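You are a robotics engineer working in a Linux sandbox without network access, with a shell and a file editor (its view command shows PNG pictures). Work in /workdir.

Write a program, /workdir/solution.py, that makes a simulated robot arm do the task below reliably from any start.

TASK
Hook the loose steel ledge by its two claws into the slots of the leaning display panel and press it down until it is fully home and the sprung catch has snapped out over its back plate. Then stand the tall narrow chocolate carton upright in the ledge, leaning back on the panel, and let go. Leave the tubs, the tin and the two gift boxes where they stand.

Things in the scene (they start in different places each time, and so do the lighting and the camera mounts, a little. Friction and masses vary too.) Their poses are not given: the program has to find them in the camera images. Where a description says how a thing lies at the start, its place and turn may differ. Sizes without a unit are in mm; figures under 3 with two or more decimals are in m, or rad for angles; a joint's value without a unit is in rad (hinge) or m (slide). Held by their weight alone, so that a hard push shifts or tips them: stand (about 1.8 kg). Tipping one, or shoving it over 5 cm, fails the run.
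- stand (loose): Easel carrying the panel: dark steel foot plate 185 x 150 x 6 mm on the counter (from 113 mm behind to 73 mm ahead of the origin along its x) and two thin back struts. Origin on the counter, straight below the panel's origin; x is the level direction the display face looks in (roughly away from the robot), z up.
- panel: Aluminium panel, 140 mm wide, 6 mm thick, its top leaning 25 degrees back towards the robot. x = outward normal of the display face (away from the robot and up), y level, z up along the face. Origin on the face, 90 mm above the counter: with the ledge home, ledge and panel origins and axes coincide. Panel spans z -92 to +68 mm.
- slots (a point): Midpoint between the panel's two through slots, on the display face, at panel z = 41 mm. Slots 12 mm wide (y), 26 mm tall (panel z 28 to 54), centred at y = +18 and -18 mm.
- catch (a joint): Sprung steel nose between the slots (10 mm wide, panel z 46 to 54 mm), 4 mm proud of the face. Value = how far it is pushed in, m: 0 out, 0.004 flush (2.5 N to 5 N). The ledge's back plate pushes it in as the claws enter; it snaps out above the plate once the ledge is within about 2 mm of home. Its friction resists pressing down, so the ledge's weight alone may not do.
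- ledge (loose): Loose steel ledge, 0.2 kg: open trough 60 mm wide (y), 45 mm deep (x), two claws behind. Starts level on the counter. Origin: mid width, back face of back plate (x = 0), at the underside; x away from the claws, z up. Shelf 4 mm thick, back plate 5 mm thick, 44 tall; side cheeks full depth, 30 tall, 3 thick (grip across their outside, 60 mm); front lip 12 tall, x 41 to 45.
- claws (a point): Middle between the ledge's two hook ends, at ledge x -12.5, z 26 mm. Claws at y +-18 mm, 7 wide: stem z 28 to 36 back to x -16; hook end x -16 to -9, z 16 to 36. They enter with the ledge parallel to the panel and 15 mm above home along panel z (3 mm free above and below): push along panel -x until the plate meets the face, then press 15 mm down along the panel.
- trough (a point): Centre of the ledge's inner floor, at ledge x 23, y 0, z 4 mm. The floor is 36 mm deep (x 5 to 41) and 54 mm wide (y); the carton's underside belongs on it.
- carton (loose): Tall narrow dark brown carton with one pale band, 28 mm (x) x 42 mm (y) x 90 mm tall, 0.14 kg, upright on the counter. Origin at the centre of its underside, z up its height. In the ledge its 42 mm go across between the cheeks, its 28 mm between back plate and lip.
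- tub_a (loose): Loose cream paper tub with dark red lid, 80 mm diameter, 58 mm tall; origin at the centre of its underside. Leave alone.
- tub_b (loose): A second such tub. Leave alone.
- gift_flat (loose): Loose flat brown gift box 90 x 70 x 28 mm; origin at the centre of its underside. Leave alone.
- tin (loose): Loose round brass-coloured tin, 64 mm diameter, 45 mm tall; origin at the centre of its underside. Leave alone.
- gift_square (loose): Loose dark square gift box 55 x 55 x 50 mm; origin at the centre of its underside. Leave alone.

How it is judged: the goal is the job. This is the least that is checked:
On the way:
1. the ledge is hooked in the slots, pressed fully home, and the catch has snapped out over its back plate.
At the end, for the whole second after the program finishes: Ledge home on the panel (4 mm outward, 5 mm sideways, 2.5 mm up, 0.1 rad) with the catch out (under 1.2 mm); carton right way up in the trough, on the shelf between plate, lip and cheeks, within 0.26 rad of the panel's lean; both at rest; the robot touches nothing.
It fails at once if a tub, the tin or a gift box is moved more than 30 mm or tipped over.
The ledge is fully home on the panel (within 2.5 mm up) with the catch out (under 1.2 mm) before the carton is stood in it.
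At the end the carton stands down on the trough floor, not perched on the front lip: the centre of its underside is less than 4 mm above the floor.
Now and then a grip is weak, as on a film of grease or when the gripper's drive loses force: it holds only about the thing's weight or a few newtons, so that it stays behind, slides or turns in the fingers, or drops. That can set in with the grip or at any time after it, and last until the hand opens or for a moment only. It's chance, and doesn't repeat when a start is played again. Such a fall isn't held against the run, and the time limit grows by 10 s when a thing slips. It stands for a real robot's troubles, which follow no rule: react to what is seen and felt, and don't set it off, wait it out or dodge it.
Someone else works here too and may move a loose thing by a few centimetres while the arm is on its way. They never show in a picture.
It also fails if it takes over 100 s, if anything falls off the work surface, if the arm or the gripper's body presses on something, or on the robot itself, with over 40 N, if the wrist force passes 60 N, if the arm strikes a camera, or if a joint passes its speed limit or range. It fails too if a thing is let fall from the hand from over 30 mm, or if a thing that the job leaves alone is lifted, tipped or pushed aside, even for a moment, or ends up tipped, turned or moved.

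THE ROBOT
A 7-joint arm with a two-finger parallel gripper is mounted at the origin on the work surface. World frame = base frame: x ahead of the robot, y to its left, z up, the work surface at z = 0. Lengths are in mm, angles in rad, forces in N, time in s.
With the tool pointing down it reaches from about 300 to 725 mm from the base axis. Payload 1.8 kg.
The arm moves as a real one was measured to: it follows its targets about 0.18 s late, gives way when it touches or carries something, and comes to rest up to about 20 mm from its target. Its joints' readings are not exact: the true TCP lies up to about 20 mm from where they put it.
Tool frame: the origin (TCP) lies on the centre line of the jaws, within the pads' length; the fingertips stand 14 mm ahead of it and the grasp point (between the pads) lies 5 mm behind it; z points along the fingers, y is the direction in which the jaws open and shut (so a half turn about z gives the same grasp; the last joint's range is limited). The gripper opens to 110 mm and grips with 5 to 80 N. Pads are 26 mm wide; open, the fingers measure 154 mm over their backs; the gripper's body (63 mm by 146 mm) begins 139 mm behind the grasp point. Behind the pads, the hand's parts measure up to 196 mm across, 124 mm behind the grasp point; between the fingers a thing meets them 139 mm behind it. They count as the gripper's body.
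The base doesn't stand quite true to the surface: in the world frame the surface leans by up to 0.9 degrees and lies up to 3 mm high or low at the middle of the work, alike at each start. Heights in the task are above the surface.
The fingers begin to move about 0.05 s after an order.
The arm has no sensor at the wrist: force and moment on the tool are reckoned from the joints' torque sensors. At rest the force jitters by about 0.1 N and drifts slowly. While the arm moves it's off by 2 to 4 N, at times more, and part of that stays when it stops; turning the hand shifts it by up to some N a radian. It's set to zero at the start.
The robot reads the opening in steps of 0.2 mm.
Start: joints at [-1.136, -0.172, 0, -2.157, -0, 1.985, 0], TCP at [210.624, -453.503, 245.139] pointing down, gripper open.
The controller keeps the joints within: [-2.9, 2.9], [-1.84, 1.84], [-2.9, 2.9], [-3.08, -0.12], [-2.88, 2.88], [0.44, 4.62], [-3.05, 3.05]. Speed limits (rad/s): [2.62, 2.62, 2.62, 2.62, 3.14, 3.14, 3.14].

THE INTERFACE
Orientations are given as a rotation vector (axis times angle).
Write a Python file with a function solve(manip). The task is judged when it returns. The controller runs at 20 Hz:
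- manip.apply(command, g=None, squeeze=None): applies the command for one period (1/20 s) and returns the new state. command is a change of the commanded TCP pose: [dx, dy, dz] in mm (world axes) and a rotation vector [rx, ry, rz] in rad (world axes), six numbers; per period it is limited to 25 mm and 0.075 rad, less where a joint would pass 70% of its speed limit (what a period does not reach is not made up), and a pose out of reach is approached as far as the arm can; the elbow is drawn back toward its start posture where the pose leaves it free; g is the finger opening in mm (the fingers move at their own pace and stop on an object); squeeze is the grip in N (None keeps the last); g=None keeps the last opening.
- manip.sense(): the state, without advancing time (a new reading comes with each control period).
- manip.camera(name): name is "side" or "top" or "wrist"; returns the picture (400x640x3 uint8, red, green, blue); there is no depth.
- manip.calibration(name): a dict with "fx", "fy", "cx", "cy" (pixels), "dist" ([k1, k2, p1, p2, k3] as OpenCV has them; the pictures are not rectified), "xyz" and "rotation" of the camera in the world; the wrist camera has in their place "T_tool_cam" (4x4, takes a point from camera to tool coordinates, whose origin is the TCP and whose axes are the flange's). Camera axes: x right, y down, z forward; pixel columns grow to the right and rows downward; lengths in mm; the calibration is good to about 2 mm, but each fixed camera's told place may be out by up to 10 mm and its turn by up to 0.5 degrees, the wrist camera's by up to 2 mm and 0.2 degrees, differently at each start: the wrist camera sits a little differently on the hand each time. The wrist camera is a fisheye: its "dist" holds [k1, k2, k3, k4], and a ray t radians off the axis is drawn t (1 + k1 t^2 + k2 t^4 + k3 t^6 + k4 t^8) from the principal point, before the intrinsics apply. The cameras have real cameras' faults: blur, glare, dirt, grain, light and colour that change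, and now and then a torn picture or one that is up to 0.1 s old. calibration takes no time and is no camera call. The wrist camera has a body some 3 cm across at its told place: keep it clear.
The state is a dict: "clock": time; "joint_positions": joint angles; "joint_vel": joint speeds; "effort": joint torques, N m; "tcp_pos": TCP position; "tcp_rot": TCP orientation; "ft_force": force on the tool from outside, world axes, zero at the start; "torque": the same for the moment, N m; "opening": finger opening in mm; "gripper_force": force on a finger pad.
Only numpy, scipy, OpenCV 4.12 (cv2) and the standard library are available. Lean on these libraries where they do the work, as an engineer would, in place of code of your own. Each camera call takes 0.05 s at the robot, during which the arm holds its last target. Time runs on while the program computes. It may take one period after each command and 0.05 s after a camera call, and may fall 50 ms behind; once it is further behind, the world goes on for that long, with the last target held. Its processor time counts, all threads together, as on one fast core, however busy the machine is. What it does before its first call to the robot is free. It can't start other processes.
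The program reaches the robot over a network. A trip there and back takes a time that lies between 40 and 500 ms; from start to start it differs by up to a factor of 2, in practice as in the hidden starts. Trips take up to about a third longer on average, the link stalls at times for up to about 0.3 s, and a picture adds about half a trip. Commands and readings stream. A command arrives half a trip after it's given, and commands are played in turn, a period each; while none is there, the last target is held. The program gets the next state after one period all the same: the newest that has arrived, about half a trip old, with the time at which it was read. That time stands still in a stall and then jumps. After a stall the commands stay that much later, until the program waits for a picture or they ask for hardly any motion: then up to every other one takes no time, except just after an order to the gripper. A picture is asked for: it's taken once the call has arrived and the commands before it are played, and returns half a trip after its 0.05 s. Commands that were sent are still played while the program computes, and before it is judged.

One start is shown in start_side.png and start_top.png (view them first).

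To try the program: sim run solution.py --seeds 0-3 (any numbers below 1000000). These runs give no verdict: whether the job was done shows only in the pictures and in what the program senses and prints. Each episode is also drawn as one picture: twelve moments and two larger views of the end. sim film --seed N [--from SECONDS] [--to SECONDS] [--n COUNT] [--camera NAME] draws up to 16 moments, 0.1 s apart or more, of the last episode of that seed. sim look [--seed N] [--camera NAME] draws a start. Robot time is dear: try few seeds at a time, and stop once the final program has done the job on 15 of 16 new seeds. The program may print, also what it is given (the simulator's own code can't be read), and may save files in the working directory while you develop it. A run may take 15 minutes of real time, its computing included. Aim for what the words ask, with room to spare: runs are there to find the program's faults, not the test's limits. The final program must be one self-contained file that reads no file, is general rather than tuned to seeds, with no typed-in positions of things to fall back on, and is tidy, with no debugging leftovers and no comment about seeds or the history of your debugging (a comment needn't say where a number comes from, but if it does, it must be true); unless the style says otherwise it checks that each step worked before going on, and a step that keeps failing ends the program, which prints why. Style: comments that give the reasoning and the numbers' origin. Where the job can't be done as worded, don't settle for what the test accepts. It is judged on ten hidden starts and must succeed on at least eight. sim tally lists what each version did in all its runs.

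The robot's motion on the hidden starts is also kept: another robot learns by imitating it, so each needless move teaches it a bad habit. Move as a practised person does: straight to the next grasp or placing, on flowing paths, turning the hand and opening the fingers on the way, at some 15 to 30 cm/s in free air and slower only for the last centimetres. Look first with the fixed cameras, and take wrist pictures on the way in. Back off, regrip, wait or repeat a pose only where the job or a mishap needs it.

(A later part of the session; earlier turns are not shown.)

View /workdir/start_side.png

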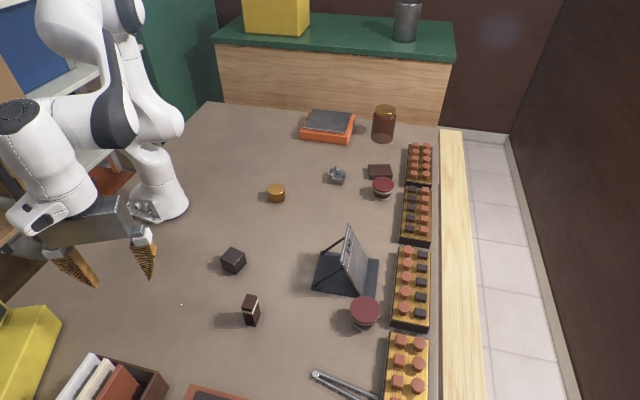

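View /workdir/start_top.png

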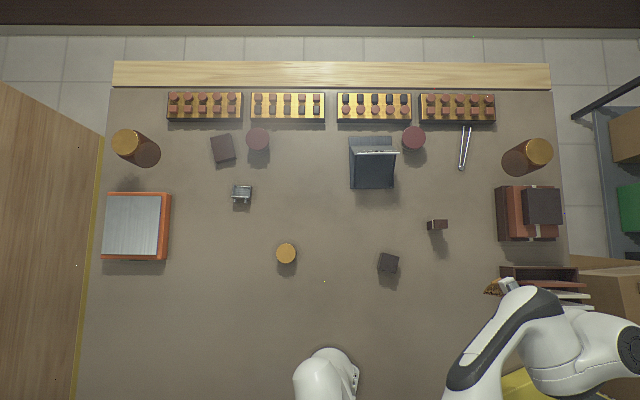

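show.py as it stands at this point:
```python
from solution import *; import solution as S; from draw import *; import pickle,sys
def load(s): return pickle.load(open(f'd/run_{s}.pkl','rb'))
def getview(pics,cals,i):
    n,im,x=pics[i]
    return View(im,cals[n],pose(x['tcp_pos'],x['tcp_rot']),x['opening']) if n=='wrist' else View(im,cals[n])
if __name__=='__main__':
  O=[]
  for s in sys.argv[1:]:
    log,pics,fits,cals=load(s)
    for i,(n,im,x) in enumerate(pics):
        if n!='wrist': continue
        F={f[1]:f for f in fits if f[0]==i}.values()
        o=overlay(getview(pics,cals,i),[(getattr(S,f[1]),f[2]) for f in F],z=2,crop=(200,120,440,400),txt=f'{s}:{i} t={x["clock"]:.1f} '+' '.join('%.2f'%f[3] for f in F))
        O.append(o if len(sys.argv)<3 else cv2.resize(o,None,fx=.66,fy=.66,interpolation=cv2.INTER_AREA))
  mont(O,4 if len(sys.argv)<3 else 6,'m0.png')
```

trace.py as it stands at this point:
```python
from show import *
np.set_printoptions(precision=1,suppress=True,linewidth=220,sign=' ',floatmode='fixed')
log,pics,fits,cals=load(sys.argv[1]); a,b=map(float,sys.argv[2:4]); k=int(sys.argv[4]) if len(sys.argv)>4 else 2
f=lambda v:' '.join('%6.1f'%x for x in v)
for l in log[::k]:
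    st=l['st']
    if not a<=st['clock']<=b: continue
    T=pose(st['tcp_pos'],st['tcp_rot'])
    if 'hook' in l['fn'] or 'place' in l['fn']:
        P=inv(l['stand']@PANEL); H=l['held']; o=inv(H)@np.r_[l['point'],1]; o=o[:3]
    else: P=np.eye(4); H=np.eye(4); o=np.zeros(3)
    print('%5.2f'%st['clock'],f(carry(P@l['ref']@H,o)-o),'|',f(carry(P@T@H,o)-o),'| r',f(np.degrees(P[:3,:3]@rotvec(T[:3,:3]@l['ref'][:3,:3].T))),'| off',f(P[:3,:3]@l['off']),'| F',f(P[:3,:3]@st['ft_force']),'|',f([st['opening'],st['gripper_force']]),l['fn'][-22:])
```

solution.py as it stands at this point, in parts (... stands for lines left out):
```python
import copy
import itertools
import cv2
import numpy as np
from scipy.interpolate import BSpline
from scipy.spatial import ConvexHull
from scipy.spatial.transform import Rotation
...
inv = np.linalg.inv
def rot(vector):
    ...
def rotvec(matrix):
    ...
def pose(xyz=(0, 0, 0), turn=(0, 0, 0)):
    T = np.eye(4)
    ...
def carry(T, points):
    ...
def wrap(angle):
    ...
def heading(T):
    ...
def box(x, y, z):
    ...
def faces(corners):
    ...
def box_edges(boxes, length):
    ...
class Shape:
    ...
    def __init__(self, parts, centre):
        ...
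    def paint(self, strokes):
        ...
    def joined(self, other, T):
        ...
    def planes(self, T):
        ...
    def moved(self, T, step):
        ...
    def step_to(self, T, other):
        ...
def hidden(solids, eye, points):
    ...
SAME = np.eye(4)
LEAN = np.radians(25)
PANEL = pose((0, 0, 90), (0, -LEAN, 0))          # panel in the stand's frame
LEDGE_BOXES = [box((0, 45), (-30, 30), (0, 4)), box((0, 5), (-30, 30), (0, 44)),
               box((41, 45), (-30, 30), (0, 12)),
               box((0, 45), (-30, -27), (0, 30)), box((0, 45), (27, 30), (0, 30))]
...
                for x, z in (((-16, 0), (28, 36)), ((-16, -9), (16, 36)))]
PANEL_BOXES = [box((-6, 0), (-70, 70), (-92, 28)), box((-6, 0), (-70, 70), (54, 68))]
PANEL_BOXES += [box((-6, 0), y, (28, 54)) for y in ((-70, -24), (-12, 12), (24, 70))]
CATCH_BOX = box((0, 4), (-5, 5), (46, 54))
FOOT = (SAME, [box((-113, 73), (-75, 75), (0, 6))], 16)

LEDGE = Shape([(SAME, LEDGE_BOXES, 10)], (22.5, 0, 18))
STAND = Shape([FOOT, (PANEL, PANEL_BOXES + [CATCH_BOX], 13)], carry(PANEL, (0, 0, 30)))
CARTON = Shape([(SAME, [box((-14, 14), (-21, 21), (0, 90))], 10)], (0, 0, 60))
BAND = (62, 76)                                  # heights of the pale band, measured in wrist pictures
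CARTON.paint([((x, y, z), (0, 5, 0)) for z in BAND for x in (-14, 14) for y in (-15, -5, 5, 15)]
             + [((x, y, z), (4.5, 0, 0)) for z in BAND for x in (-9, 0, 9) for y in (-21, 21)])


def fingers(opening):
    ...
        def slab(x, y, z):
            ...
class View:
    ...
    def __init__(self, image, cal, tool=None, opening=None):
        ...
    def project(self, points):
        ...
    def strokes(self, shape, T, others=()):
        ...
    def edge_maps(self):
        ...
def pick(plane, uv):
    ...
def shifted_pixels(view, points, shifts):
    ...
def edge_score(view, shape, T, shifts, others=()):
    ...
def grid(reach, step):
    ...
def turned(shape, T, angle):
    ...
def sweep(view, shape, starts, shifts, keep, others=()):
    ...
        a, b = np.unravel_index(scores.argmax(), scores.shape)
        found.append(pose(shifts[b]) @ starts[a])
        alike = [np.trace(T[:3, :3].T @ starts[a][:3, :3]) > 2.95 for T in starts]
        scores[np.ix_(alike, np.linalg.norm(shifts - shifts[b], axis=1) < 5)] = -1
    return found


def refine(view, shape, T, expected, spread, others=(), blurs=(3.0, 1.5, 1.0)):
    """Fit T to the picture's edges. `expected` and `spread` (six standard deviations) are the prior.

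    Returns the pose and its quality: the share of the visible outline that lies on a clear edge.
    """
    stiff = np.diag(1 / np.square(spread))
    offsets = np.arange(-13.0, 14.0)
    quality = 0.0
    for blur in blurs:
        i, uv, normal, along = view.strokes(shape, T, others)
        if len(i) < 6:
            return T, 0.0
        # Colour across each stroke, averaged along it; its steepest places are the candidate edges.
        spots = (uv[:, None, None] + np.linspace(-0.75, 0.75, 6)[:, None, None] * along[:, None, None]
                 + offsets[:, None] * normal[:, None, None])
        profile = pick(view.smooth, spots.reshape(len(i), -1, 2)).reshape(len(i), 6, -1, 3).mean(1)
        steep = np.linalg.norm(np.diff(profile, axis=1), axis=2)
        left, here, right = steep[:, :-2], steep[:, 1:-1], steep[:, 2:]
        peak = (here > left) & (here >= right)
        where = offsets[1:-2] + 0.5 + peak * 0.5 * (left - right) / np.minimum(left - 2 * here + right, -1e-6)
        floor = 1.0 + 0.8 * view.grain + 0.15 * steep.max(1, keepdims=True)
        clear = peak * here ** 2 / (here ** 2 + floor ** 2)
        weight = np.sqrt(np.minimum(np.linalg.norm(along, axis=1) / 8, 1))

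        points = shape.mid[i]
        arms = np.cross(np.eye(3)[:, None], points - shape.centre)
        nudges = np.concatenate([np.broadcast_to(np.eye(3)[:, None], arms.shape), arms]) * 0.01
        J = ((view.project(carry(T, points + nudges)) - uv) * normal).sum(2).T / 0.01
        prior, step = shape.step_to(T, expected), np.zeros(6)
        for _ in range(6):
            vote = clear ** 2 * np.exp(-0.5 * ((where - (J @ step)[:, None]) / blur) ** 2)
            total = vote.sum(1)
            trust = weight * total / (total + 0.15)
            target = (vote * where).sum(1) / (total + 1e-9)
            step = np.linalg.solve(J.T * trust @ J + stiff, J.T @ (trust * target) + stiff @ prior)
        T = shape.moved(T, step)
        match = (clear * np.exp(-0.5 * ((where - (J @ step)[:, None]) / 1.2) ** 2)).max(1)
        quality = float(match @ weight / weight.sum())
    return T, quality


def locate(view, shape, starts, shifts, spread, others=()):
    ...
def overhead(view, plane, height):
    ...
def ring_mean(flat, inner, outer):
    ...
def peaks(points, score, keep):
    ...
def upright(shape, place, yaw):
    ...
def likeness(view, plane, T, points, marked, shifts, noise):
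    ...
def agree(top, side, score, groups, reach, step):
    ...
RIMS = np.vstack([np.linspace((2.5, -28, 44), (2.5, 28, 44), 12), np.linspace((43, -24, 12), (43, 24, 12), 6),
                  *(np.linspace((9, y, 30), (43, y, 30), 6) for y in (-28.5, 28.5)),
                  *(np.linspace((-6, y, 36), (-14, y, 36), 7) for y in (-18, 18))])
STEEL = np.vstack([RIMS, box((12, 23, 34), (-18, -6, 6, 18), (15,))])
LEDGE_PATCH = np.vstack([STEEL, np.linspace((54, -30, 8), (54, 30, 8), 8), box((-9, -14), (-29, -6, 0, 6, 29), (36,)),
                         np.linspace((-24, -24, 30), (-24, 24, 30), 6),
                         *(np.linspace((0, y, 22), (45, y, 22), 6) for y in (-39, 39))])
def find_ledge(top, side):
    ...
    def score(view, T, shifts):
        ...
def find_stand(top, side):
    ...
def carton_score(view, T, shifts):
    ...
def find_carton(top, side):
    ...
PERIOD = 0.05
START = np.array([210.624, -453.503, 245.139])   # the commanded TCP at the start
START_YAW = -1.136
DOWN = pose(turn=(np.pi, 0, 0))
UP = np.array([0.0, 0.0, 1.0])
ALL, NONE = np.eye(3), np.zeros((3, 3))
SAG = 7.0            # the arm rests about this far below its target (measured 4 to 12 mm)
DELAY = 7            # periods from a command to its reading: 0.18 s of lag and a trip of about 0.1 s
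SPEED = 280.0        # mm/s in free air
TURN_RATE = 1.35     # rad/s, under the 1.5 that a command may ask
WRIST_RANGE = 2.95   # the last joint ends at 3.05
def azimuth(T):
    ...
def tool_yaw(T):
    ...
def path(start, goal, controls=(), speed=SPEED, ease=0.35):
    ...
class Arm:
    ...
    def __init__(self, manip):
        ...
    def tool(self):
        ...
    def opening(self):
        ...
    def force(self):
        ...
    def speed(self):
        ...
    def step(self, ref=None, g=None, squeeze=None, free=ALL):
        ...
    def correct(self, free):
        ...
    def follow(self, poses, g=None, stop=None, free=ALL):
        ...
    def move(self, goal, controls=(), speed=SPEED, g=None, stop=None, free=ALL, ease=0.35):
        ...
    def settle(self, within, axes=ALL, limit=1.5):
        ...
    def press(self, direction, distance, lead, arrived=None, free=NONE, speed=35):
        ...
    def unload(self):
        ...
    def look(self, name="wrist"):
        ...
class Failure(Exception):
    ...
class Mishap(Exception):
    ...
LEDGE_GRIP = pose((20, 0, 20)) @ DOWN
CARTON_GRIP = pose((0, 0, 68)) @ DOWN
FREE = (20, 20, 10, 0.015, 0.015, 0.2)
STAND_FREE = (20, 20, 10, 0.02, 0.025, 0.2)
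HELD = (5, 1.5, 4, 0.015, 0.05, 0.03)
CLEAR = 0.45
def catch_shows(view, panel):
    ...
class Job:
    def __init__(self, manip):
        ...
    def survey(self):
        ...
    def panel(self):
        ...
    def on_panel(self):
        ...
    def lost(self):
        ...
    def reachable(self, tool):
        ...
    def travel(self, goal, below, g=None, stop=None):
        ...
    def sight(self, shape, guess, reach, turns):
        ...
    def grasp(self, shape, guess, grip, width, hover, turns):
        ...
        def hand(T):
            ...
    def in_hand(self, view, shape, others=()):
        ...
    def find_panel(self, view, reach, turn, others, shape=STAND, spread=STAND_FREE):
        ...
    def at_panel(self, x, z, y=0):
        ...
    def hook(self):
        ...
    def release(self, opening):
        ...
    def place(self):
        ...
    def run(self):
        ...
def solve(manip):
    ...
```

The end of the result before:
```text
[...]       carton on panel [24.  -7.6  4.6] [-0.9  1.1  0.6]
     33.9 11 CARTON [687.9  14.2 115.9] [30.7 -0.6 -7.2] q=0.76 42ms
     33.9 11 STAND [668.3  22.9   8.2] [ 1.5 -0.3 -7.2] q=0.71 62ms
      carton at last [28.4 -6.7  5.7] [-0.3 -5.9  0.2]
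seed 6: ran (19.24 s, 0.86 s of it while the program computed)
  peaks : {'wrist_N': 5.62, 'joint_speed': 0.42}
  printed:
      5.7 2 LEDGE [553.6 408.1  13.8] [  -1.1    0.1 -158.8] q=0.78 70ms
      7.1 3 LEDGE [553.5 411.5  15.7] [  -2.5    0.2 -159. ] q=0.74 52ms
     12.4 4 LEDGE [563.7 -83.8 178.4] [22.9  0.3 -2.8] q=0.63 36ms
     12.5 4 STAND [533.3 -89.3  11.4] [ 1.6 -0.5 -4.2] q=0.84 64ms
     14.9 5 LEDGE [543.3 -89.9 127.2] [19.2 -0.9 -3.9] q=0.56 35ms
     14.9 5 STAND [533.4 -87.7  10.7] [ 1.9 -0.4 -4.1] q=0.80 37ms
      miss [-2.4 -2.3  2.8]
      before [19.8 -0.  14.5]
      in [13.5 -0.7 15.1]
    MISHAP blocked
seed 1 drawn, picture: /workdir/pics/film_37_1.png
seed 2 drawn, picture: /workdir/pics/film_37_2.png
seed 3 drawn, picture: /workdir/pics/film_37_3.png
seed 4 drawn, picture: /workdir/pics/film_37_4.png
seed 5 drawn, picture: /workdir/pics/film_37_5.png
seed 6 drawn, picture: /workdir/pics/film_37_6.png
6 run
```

```bash
cd /workdir; cat > show2.py <<'E'
from show import *
O=[]
for a in sys.argv[1:]:
    s,ii=a.split(':'); log,pics,fits,cals=load(s)
    for i in map(int,ii.split(',')):
        F={f[1]:f for f in fits if f[0]==i}.values(); v=getview(pics,cals,i)
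        O.append(overlay(v,[(getattr(S,f[1]),f[2]) for f in F],z=3,crop=(220,150,420,390),txt=f'{s}:{i} '+' '.join('%.2f'%f[3] for f in F)))
mont(O,3,'m0.png')
E
python3 show2.py 6:4,5 1:6 2:7 3:6 5:6 5:9,10,11; python3 trace.py 2 2 3.8 2 | cut -c1-170;  python3 trace.py 5 10.5 18.8 2 | cut -c1-170
```

View /workdir/m0.png

```text
 2.08  348.9 -387.2  197.5 |  292.7 -413.3  216.9 | r    0.3    1.0  -23.2 | off   -0.3   -0.7    4.8 | F   -1.1   -0.4    0.7 |  100.0    0.0 grasp/travel/follow
 2.19  367.3 -378.4  192.0 |  312.6 -402.8  210.5 | r    0.2    1.0  -22.6 | off   -0.3   -0.6    4.9 | F   -2.0    0.1    2.0 |  100.0    0.0 grasp/travel/follow
 2.28  385.7 -369.5  186.6 |  328.5 -393.9  204.9 | r    0.2    1.0  -23.3 | off   -0.2   -0.7    5.0 | F   -0.5   -0.5    0.4 |  100.0    0.0 grasp/travel/follow
 2.38  404.1 -360.7  181.1 |  345.2 -383.8  198.4 | r    0.1    0.9  -23.3 | off   -0.2   -0.7    5.1 | F   -0.2   -1.0    0.7 |  100.0    0.0 grasp/travel/follow
 2.48  422.6 -351.9  175.6 |  360.6 -374.4  192.7 | r    0.2    0.9  -23.9 | off   -0.1   -0.7    5.2 | F   -1.4   -0.6   -2.7 |  100.0    0.0 grasp/travel/follow
 2.59  441.0 -343.0  170.1 |  381.2 -363.0  186.6 | r    0.2    0.8  -22.7 | off   -0.0   -0.8    5.4 | F   -1.4   -0.0    1.3 |  100.0    0.0 grasp/travel/follow
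 2.68  459.4 -334.2  164.6 |  397.9 -354.2  182.1 | r    0.3    0.7  -23.4 | off    0.1   -0.8    5.5 | F   -0.6   -0.2    1.9 |  100.0    0.0 grasp/travel/follow
 2.79  477.8 -325.4  159.1 |  417.4 -344.2  177.0 | r    0.5    0.6  -23.2 | off    0.1   -0.8    5.6 | F   -1.7   -0.1    1.7 |  100.0    0.0 grasp/travel/follow
 2.89  496.2 -316.5  153.5 |  435.4 -335.0  172.2 | r    0.7    0.5  -23.5 | off    0.2   -0.9    5.7 | F   -1.8    0.7   -0.5 |  100.0    0.0 grasp/travel/follow
 2.98  514.6 -307.7  147.9 |  451.8 -326.9  167.5 | r    0.8    0.5  -24.2 | off    0.3   -0.9    5.7 | F   -0.8    0.6   -0.7 |  100.0    0.0 grasp/travel/follow
 3.08  533.0 -298.9  142.3 |  469.6 -318.1  162.3 | r    0.8    0.5  -24.2 | off    0.4   -0.9    5.8 | F   -1.1   -0.3   -0.1 |  100.0    0.0 grasp/travel/follow
 3.18  551.0 -290.3  136.8 |  487.4 -309.3  156.8 | r    0.8    0.6  -24.1 | off    0.4   -0.9    5.8 | F   -2.0    0.3    1.6 |  100.0    0.0 grasp/travel/follow
 3.29  566.9 -282.6  131.8 |  506.7 -299.8  150.9 | r    0.7    0.7  -22.4 | off    0.5   -1.0    5.9 | F   -1.1    0.2    0.7 |  100.0    0.0 grasp/travel/follow
 3.39  578.6 -277.0  128.1 |  524.6 -291.3  145.4 | r    0.7    0.6  -19.7 | off    0.6   -1.0    5.9 | F   -1.2    0.0   -0.0 |  100.0    0.0 grasp/travel/follow
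 3.48  585.2 -273.8  125.9 |  539.6 -284.5  140.7 | r    0.6    0.6  -16.4 | off    0.6   -1.0    5.9 | F   -2.1    0.6    0.7 |  100.0    0.0 grasp/travel/follow
 3.59  587.6 -272.7  125.1 |  558.9 -276.0  134.3 | r    0.6    0.4  -10.1 | off    0.8   -1.1    5.9 | F   -0.2   -0.4    0.6 |  100.0    0.0 grasp/travel/follow
 3.68  588.0 -272.5  125.0 |  571.2 -271.0  129.7 | r    0.7    0.3   -6.0 | off    1.0   -1.4    5.8 | F   -2.1    0.2    0.5 |  100.0    0.0 grasp/travel/follow
 3.78  588.0 -272.5  125.0 |  580.4 -267.9  125.8 | r    0.8    0.2   -3.1 | off    1.3   -1.8    5.8 | F   -1.9    2.2    0.5 |  100.0    0.0 grasp/settle
10.54   68.0    0.0   52.0 |   58.0    8.5   70.0 | r    1.5    2.2    4.6 | off    3.3    1.0    5.9 | F   -2.2   -4.7   -2.3 |   57.9   49.8 hook/settle
10.65   68.0    0.0   52.0 |   59.6    1.5   56.7 | r    0.6    1.8    2.4 | off    3.9    1.5    5.9 | F   -2.4   -3.1   -1.5 |   57.9   49.8 hook/settle
10.76   68.0    0.0   52.0 |   58.7    0.1   48.9 | r    0.2    1.8    1.4 | off    4.8    1.7    6.2 | F   -2.9   -1.8   -0.2 |   57.9   49.8 hook/settle
10.86   68.0    0.0   52.0 |   58.3    0.0   46.6 | r    0.1    1.8    1.1 | off    5.9    1.5    6.6 | F   -2.7   -1.4    0.5 |   57.9   49.8 hook/settle
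10.95   68.0    0.0   52.0 |   59.0    0.2   47.0 | r    0.1    1.7    0.9 | off    7.0    1.3    7.0 | F   -2.5   -2.3   -0.9 |   57.9   49.8 hook/settle
11.47   51.6    2.8   53.8 |   52.7    3.0   54.5 | r    0.3    0.8    0.7 | off    8.3    0.8    7.2 | F   -3.8   -1.6   -1.7 |   57.9   49.8 hook/move/follow
11.59   51.7    2.7   53.0 |   52.9    2.8   54.5 | r    0.3    0.8    0.6 | off    7.9    0.7    7.0 | F   -4.0   -1.2   -2.4 |   57.9   49.8 hook/move/follow
11.68   51.9    2.5   49.9 |   52.9    2.9   54.5 | r    0.3    0.9    0.5 | off    7.5    0.7    6.8 | F   -3.8   -1.7   -1.9 |   57.9   49.8 hook/move/follow
11.77   51.9    2.1   43.9 |   52.8    3.1   54.5 | r    0.3    1.1    0.3 | off    7.1    0.6    6.7 | F   -5.5   -2.3   -1.4 |   57.9   49.8 hook/move/follow
11.88   51.1    1.6   35.8 |   52.2    3.2   53.8 | r    0.3    1.4    0.0 | off    6.8    0.5    6.7 | F   -4.3   -3.1   -1.7 |   57.9   49.8 hook/move/follow
11.98   48.3    1.1   27.3 |   50.8    2.9   51.8 | r    0.2    1.9   -0.3 | off    6.8    0.4    6.7 | F   -2.3   -1.9    0.2 |   57.9   49.8 hook/move/follow
12.08   42.8    0.6   20.3 |   50.0    2.4   47.7 | r    0.1    2.2   -0.6 | off    7.0    0.3    6.7 | F   -2.8   -1.6   -1.7 |   57.9   49.8 hook/move/follow
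12.19   35.7    0.3   16.5 |   50.3    1.8   40.4 | r   -0.0    2.2   -0.8 | off    7.2    0.3    6.6 | F   -1.8   -0.7    0.1 |   57.9   49.8 hook/move/follow
12.28   29.9    0.1   15.3 |   49.4    1.2   32.3 | r   -0.1    2.0   -0.8 | off    7.4    0.3    6.5 | F   -3.5   -4.4   -0.3 |   57.9   49.8 hook/move/follow
12.38   26.9    0.0   15.0 |   46.1    0.5   22.9 | r   -0.2    1.9   -0.6 | off    7.2    0.4    6.6 | F    0.1   -2.6   -2.1 |   57.9   49.8 hook/move/follow
12.48   26.0    0.0   15.0 |   40.4   -0.1   15.4 | r   -0.2    1.7   -0.2 | off    7.0    0.5    7.0 | F   -2.9   -1.0   -1.0 |   57.9   49.8 hook/move/follow
12.57   26.0    0.0   15.0 |   34.9   -0.2   11.2 | r   -0.3    1.7    0.2 | off    6.7    0.6    7.6 | F   -2.0   -2.3   -1.5 |   57.9   49.8 hook/settle
12.68   26.0    0.0   15.0 |   30.6    0.2    8.5 | r   -0.3    1.7    0.5 | off    6.4    0.8    8.6 | F   -2.6   -3.8   -2.1 |   57.9   49.8 hook/settle
12.78   26.0    0.0   15.0 |   28.9    0.7    7.7 | r   -0.2    1.7    0.7 | off    6.0    0.8    9.6 | F   -3.3   -1.9    0.8 |   57.9   49.8 hook/settle
12.88   26.0    0.0   15.0 |   28.8    1.2    8.3 | r   -0.2    1.6    0.8 | off    5.7    0.7   10.6 | F   -2.7   -2.2   -1.7 |   57.9   49.8 hook/settle
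12.96   26.0    0.0   15.0 |   29.4    1.5    9.5 | r   -0.2    1.5    0.8 | off    5.3    0.4   11.7 | F   -1.5   -2.9   -2.7 |   57.9   49.8 hook/settle
13.07   26.0    0.0   15.0 |   30.0    1.6   11.7 | r   -0.1    1.4    0.9 | off    4.9    0.0   12.5 | F   -2.8   -2.4   -3.1 |   57.9   49.8 hook/settle
13.17   26.0    0.0   15.0 |   30.2    1.3   13.3 | r   -0.1    1.3    0.8 | off    4.3   -0.4   13.1 | F   -3.5   -3.7   -3.1 |   57.9   49.8 hook/settle
13.28   26.0    0.0   15.0 |   29.9    0.6   14.9 | r   -0.1    1.2    0.8 | off    3.5   -0.7   13.2 | F   -2.3   -3.8   -4.2 |   57.9   49.8 hook/settle
13.70   29.4   -0.9   16.0 |   30.7   -2.6   16.5 | r   -0.4    1.6    1.0 | off    3.2   -0.3   13.1 | F   -2.4   -2.6   -2.4 |   57.9   49.8 hook/move/follow
13.81   25.7   -0.5   15.5 |   30.4   -2.5   16.4 | r   -0.8    1.8    1.3 | off    3.3    0.1   13.0 | F   -1.6   -2.5   -3.3 |   57.9   49.8 hook/move/follow
13.90   22.5   -0.1   15.1 |   30.1   -2.2   16.2 | r   -1.2    1.9    1.6 | off    3.4    0.5   12.9 | F   -1.1   -3.1   -2.2 |   57.9   49.8 hook/move/follow
14.00   22.0    0.0   15.0 |   29.6   -1.6   15.5 | r   -1.1    1.8    1.6 | off    3.5    0.8   13.0 | F   -0.3   -2.5    0.8 |   57.9   49.8 hook/settle
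14.09   22.0    0.0   15.0 |   28.2   -1.0   14.5 | r   -0.9    1.5    1.5 | off    3.5    1.0   13.2 | F   -2.2   -2.8   -1.2 |   57.9   49.8 hook/settle
14.20   22.0    0.0   15.0 |   25.3   -0.9   13.2 | r   -0.8    1.4    1.4 | off    3.4    1.1   13.6 | F   -1.8   -3.0   -1.5 |   57.9   49.8 hook/settle
14.29   22.0    0.0   15.0 |   23.4   -1.0   12.9 | r   -0.8    1.5    1.4 | off    3.3    1.3   14.1 | F   -2.1   -2.7   -3.3 |   57.9   49.8 hook/settle
14.40   22.0    0.0   15.0 |   22.7   -1.0   13.4 | r   -0.7    1.5    1.4 | off    3.1    1.6   14.7 | F   -3.0   -2.8   -2.5 |   57.9   49.8 hook/settle
14.51   22.0    0.0   15.0 |   23.1   -0.8   14.7 | r   -0.7    1.4    1.4 | off    2.9    1.9   15.1 | F   -2.8   -2.8   -2.4 |   57.9   49.8 hook/settle
14.61   20.2    0.0   15.0 |   23.5   -0.4   15.9 | r   -0.7    1.3    1.3 | off    2.7    2.1   15.1 | F   -3.2   -1.2   -3.5 |   57.9   49.8 hook/press
14.70   16.7    0.0   15.0 |   23.5    0.2   16.8 | r   -0.6    1.2    1.3 | off    2.7    2.2   14.8 | F   -3.2   -4.3   -2.4 |   57.9   49.8 hook/press
14.78   13.2    0.0   15.0 |   23.1    0.6   17.2 | r   -0.6    1.3    1.3 | off    2.7    2.1   14.3 | F   -3.1   -4.5   -0.6 |   57.9   49.8 hook/press
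14.90    9.7    0.0   15.0 |   20.9    1.2   16.9 | r   -0.5    1.4    1.2 | off    2.7    1.9   13.8 | F   -2.1   -2.8   -0.8 |   57.9   49.8 hook/press
15.01    6.2   -0.0   15.0 |   17.9    1.3   15.8 | r   -0.5    1.4    1.2 | off    2.7    1.6   13.4 | F   -2.7   -3.4   -1.1 |   57.9   49.8 hook/press
15.10    2.7   -0.0   15.0 |   14.6    1.1   14.4 | r   -0.4    1.4    1.1 | off    2.7    1.2   13.3 | F   -3.8   -2.5   -3.0 |   57.9   49.8 hook/press
15.20   -0.6   -0.0   15.0 |   12.2    0.9   13.6 | r   -0.3    1.3    1.0 | off    2.7    1.0   13.5 | F   -2.7   -2.1    1.6 |   57.9   49.8 hook/press
15.26   -2.4    0.0   15.0 |   11.3    0.7   14.0 | r   -0.3    1.2    1.0 | off    2.7    0.7   13.8 | F   -2.0   -0.5   -1.5 |   57.9   49.8 hook/press
15.39   -2.7   -0.0   15.0 |    5.5    0.1   13.9 | r   -0.3    1.4    0.9 | off    2.7    0.6   13.9 | F   -3.1   -2.9   -3.1 |   57.9   49.8 hook/press
15.51   -6.2   -0.0   15.0 |    4.9    0.2   14.2 | r   -0.1    1.0    0.8 | off    2.7    0.6   14.3 | F   -0.3   -2.6   -3.6 |   57.9   49.8 hook/press
15.60   -8.9   -0.0   15.0 |    5.1    0.2   14.7 | r   -0.1    0.8    0.8 | off    2.7    0.6   14.5 | F   -0.2   -2.0   -4.2 |   57.9   49.8 hook/press
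15.70   -9.0    0.0   15.0 |    4.9    0.1   15.3 | r   -0.1    0.8    0.8 | off    2.7    0.5   14.5 | F   -0.5   -3.9   -3.5 |   57.9   49.8 hook/press
15.80   -9.3   -0.0   15.0 |    4.3    0.2   15.7 | r   -0.1    0.7    0.8 | off    2.7    0.5   14.4 | F    0.5   -1.6   -4.3 |   57.9   49.8 hook/press
15.89   -9.3   -0.0   13.2 |    3.2    0.3   15.8 | r   -0.1    0.5    0.8 | off    2.7    0.4   14.3 | F    0.1   -1.7   -2.9 |   57.9   49.8 hook/press
16.01   -9.3    0.0    9.8 |    2.7    0.3   15.9 | r   -0.1    0.4    0.7 | off    2.7    0.4   14.3 | F    0.6   -3.0   -3.4 |   57.9   49.8 hook/press
16.08   -9.3   -0.0    6.2 |    2.7    0.3   15.9 | r   -0.0    0.3    0.7 | off    2.7    0.4   14.3 | F    0.7   -2.5   -3.1 |   57.9   49.8 hook/press
16.20   -9.3   -0.0    2.8 |    2.9    0.3   15.8 | r   -0.0    0.2    0.7 | off    2.7    0.4   14.3 | F    0.8   -3.1   -3.3 |   57.9   49.8 hook/press
16.30   -9.3   -0.0   -0.7 |    3.0    0.3   15.7 | r   -0.0    0.2    0.7 | off    2.7    0.4   14.3 | F    0.6   -2.8   -1.7 |   57.9   49.8 hook/press
16.40   -9.3   -0.0   -4.2 |    3.2    0.4   15.6 | r    0.0    0.1    0.7 | off    2.7    0.4   14.3 | F    0.9   -3.6   -1.6 |   57.9   49.8 hook/press
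16.50   -9.3   -0.0   -4.5 |    3.1    0.4   15.4 | r    0.0   -0.0    0.7 | off    2.7    0.4   14.3 | F    2.2   -4.0   -1.6 |   57.9   49.8 hook/press
16.60   -9.3   -0.0   -4.9 |    2.8    0.3   14.7 | r    0.1   -0.1    0.7 | off    2.7    0.4   14.3 | F    2.6   -1.0   -0.6 |   57.9   49.8 hook/press
16.71   -9.3   -0.0   -5.6 |    2.6    0.3   12.8 | r    0.1   -0.2    0.7 | off    2.7    0.4   14.3 | F    1.0   -2.3    0.5 |   57.9   49.8 hook/press
16.80   -9.3   -0.0   -8.1 |    2.2    0.2   10.8 | r    0.1   -0.2    0.7 | off    2.7    0.4   14.3 | F    1.4   -4.0    2.4 |   57.9   49.8 hook/press
16.90   -9.3   -0.0  -10.0 |    1.9    0.1    9.3 | r    0.1   -0.2    0.7 | off    2.7    0.4   14.3 | F    1.2   -2.4    3.0 |   57.9   49.8 hook/press
17.01   -9.3   -0.0  -11.1 |    1.9    0.1    8.3 | r    0.1   -0.3    0.7 | off    2.7    0.4   14.3 | F    1.1   -2.3    2.5 |   57.9   49.8 hook/press
17.11   -9.3   -0.0  -12.2 |    1.7    0.0    7.1 | r    0.1   -0.3    0.7 | off    2.7    0.4   14.3 | F    0.8   -3.0    2.8 |   57.9   49.8 hook/press
17.18   -9.3   -0.0  -13.5 |    1.6   -0.0    6.1 | r    0.1   -0.3    0.7 | off    2.7    0.4   14.3 | F    2.0   -1.3    2.2 |   57.9   49.8 hook/press
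17.31   -9.3    0.0  -14.7 |    1.3   -0.0    4.7 | r    0.1   -0.4    0.7 | off    2.7    0.4   14.3 | F    1.1   -1.1    1.5 |   57.9   49.8 hook/press
17.39   -9.3    0.0  -15.0 |    1.2   -0.0    3.9 | r    0.2   -0.4    0.7 | off    2.7    0.4   14.3 | F    1.0   -2.1    1.3 |   57.9   49.8 hook/press
17.48   -9.3    0.0  -15.0 |    1.1   -0.0    3.2 | r    0.2   -0.4    0.6 | off    2.7    0.4   14.3 | F    0.2   -1.9    0.6 |   57.9   49.8 hook/press
17.61   -9.3    0.0  -15.0 |    1.0    0.2    1.9 | r    0.2   -0.5    0.5 | off    2.7    0.4   14.3 | F    0.3   -1.8    0.5 |   57.9   49.8 hook/press
17.70   -9.3    0.0  -15.0 |    1.0    0.2    1.5 | r    0.2   -0.5    0.4 | off    2.7    0.4   14.3 | F    0.8   -2.3    0.6 |   57.9   49.8 hook/press
18.12   -3.4   -2.0   -4.9 |    1.7   -1.9    3.3 | r    0.2   -0.5    0.4 | off    2.8    0.5   14.2 | F    0.9   -2.8    0.5 |   57.9   49.8 ok/release/move/follow
18.23    1.7   -1.9    3.3 |    1.8   -1.9    3.3 | r    0.2   -0.5    0.4 | off    2.8    0.5   14.2 | F    0.7   -2.9    0.7 |   57.9   49.8 ok/release/move/follow
18.32    1.7   -1.9    3.3 |    2.1   -1.8    3.4 | r    0.2   -0.5    0.4 | off    2.8    0.5   14.2 | F   -1.8   -2.8    0.6 |   57.9   49.8 hook/release
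18.41    1.7   -1.9    3.3 |    2.2   -1.8    3.7 | r    0.2   -0.5    0.4 | off    2.8    0.5   14.2 | F   -3.1   -2.6   -0.4 |   62.6    0.0 hook/release
18.52    1.7   -1.9    3.3 |    3.1   -0.9    4.7 | r    0.2   -0.5    0.5 | off    2.8    0.5   14.2 | F   -1.9   -3.2   -0.8 |   76.7    0.0 hook/release
18.62  673.3   25.1  131.8 |  674.3   26.9  134.5 | r   -0.1   -0.6    0.7 | off   -3.9    0.8   13.9 | F   -3.6   -2.1   -1.0 |   77.8    0.0 grasp/travel/follow
18.72  673.2   24.9  135.5 |  674.4   27.2  135.1 | r   -0.1   -0.8    1.3 | off   -4.1    0.3   13.7 | F   -3.5   -2.5   -1.1 |   79.5    0.0 grasp/travel/follow
```

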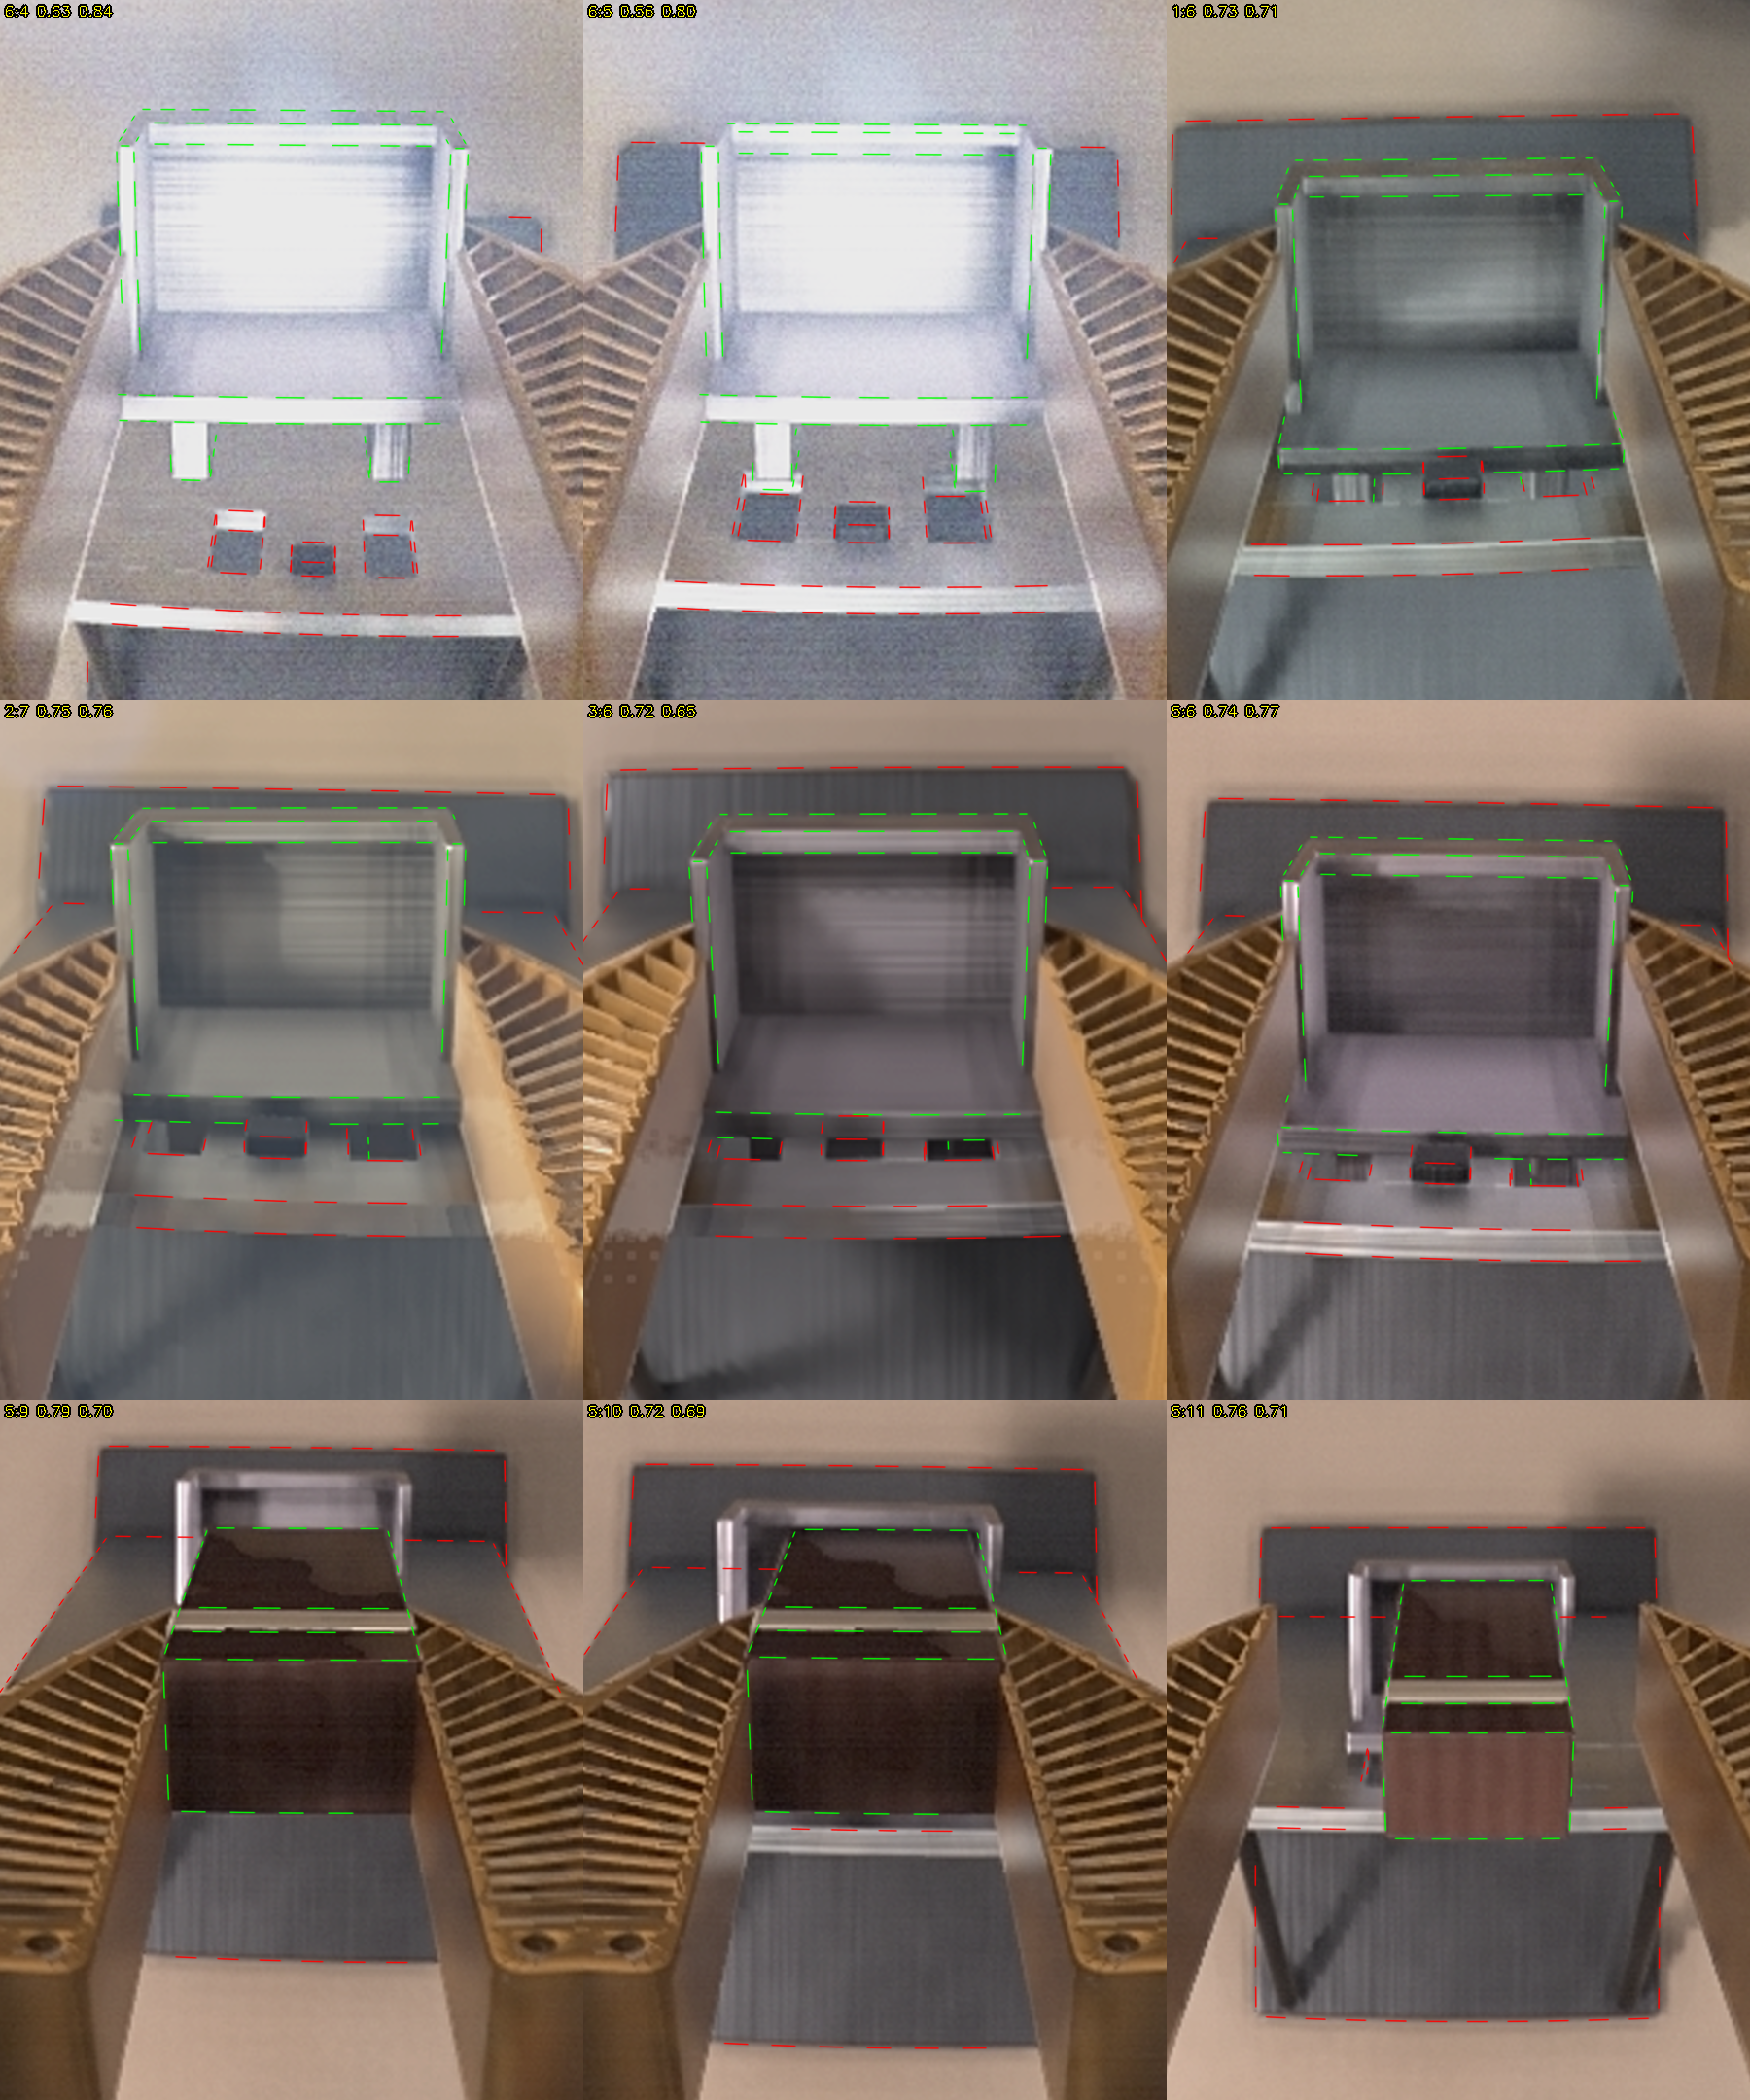

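```bash
cd /workdir; python3 - <<'E'
s=open('p_vis.py').read()
s=s.replace('''STAND = Shape(''','''LEDGE.paint([((5, y, 4), (0, 4.5, 0)) for y in range(-22, 23, 9)])   # the crease of shelf and plate
STAND = Shape(''')
s=s.replace('''        floor = 1.0''','''        where = where + BLOOM[0] * np.tanh(np.diff(profile[..., 0], axis=1)[:, 1:-1] / (0.3 * here + 1e-6))
        floor = 1.0''')
s=s.replace("def refine(","BLOOM = [0.0]\n\n\ndef refine(")
open('p_vis.py','w').write(s)
E
cat p_vis.py p_fix.py p_arm.py p_job.py > solution.py
cat > t5.py <<'E'
from show import *
np.set_printoptions(precision=2,suppress=True,linewidth=220)
HOME={0:7,1:6,2:7,3:6,4:6,5:6}
for b in 0,.2,.4,.6:
    S.BLOOM[0]=b; R=[];C=[];D=[]
    for s,i in HOME.items():
        log,pics,fits,cals=load(s); F={f[1]:f[2] for f in fits if f[0]==i}; v=getview(pics,cals,i)
        L,q=refine(v,LEDGE,F['LEDGE'],F['LEDGE'],HELD,[(STAND,F['STAND'])]); St,q2=refine(v,STAND,F['STAND'],F['STAND'],STAND_FREE,[(LEDGE,L)])
        r=inv(St@PANEL)@L; R.append(np.r_[carry(r,(0,0,30))-(0,0,30),np.degrees(rotvec(r)),q,q2,(inv(v.tool)@L@np.r_[20,0,20,1])[:3]])
        # predicted in-hand from table look
        f=[f for f in fits if f[0]==3][0]; v3=getview(pics,cals,3); T3,_=refine(v3,LEDGE,f[2],f[2],FREE)
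        tg=[l for l in log if l['st']['gripper_force']>20][0]['st']; H=inv(pose(tg['tcp_pos'],tg['tcp_rot']))@T3
        D.append(carry(inv(v.tool)@L,(20,0,20))-carry(H,(20,0,20)))
        if s:
            i=len(pics)-1; F={f[1]:f[2] for f in fits if f[0]==i}; v=getview(pics,cals,i); disp=STAND.joined(LEDGE,PANEL@pose((0,r[1,3],0)))
            Ca,q=refine(v,CARTON,F['CARTON'],F['CARTON'],(9,9,9,.03,.1,.1),[(disp,F['STAND'])]); St,q2=refine(v,disp,F['STAND'],F['STAND'],STAND_FREE,[(CARTON,Ca)])
            r=inv(St@PANEL)@Ca; C.append(np.r_[r[:3,3],np.degrees(rotvec(r)),q,q2])
    print(b);print(np.array(R));print(np.array(C)); print(np.mean(D,0),np.std(D,0))
E
python3 t5.py
```

```text
0
[[ 1.45 -2.38  2.34 -0.41  0.61  0.81  0.71  0.73 -1.03  1.54 -0.88]
 [ 0.39  0.14  1.29  0.14 -0.87 -0.64  0.71  0.71 -5.26 -0.55  2.18]
 [ 2.76 -1.47  2.28  0.06 -0.37  1.04  0.75  0.75  5.59  1.3   0.15]
 [-0.62 -2.51  1.5  -0.7  -1.54  0.13  0.7   0.65  3.95  0.73 -1.39]
 [ 0.91 -2.81  2.16 -0.01 -0.21  0.62  0.75  0.8  -2.77  1.34  1.43]
 [ 1.58 -1.87  3.03  0.02 -0.9   0.36  0.74  0.77 -1.03  1.29  0.63]]
[[23.32  2.29  4.26  0.07  1.69 -0.33  0.79  0.68]
 [16.58 -1.26  4.12  0.31  6.96  0.45  0.62  0.69]
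 [16.81 -0.1  24.58  0.86 11.91 -0.29  0.55  0.7 ]
 [25.35 -2.83  3.95 -0.36 -4.61 -0.33  0.65  0.71]
 [24.52 -6.71  3.72 -0.08 -3.45 -0.15  0.8   0.72]]
[-0.23  1.7   0.24] [2.96 0.75 0.92]
0.2
[[ 1.04 -2.5   1.81 -0.41  0.61  0.74  0.71  0.74 -1.11  1.61 -0.81]
 [ 0.27  0.08  1.18  0.41 -0.74 -0.62  0.7   0.7  -5.34 -0.57  2.27]
 [ 2.48 -1.43  1.76 -0.06 -0.28  1.12  0.73  0.77  5.46  1.29  0.45]
 [-0.62 -2.47  1.34 -0.77 -1.26  0.26  0.69  0.65  3.8   0.71 -0.92]
 [ 0.45 -2.83  1.25  0.08 -0.41  0.49  0.74  0.82 -2.94  1.33  1.83]
 [ 1.24 -1.88  2.41 -0.14 -0.72  0.47  0.73  0.77 -1.18  1.31  0.94]]
[[24.03  2.45  4.46 -0.04  1.16 -0.27  0.75  0.67]
 [14.16 -1.29 10.34  0.24 10.66  0.55  0.49  0.7 ]
 [15.96 -0.15 24.94  0.85 12.47 -0.21  0.54  0.7 ]
 [25.55 -1.9   4.2   0.13 -4.59 -0.41  0.65  0.72]
 [25.19 -6.58  3.68  0.05 -3.94 -0.15  0.77  0.73]]
[-0.45  1.73  0.41] [3.02 0.78 0.93]
0.4
[[ 0.77 -2.61  1.58 -0.46  0.65  0.81  0.7   0.75 -1.17  1.7  -0.86]
 [-0.01 -0.04  0.74  0.49 -0.67 -0.49  0.69  0.69 -5.45 -0.56  2.39]
 [ 2.21 -1.42  1.24 -0.09 -0.09  1.19  0.71  0.76  5.33  1.3   0.8 ]
 [-0.66 -2.45  1.22 -0.94 -1.02  0.42  0.68  0.64  3.63  0.69 -0.45]
 [-0.03 -2.89  0.25  0.2  -0.68  0.43  0.71  0.82 -3.18  1.37  2.4 ]
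 [ 0.94 -1.93  1.96 -0.2  -0.59  0.55  0.71  0.75 -1.33  1.33  1.11]]
[[24.03  2.33  4.15 -0.04  0.99 -0.21  0.73  0.64]
 [ 8.73  0.15 24.67  0.07 17.58  0.83  0.77  0.71]
 [19.46 -1.71  4.15  0.78  3.21  0.02  0.64  0.68]
 [24.69 -1.55  4.33  0.32 -3.92 -0.41  0.63  0.72]
 [25.4  -6.69  3.54  0.   -4.1  -0.09  0.76  0.72]]
[-0.61  1.76  0.68] [3.04 0.8  0.97]
0.6
[[ 0.49 -2.72  1.33 -0.49  0.64  0.84  0.68  0.74 -1.22  1.79 -0.92]
 [-0.2  -0.21  0.48  0.29 -0.6  -0.19  0.66  0.67 -5.62 -0.48  2.61]
 [ 1.84 -1.4   0.51 -0.12  0.12  1.27  0.69  0.75  5.18  1.3   1.23]
 [-0.19 -2.51  2.02 -1.29 -0.78  0.48  0.66  0.65  3.47  0.69 -0.01]
 [-0.38 -2.94 -0.45  0.33 -0.93  0.35  0.68  0.8  -3.4   1.36  2.89]
 [ 0.59 -1.92  1.36 -0.3  -0.44  0.55  0.69  0.73 -1.52  1.33  1.45]]
[[24.16  2.13  4.33  0.08  0.83 -0.26  0.7   0.61]
 [ 8.72  0.09 25.25  0.05 17.69  0.79  0.78  0.7 ]
 [18.83 -1.8   7.13  0.66  4.47  0.07  0.63  0.66]
 [20.57 -1.42  4.6   0.32 -1.02 -0.58  0.63  0.71]
 [25.66 -6.56  3.34  0.07 -4.31 -0.1   0.71  0.7 ]]
[-0.77  1.81  0.97] [3.07 0.83 1.09]
```

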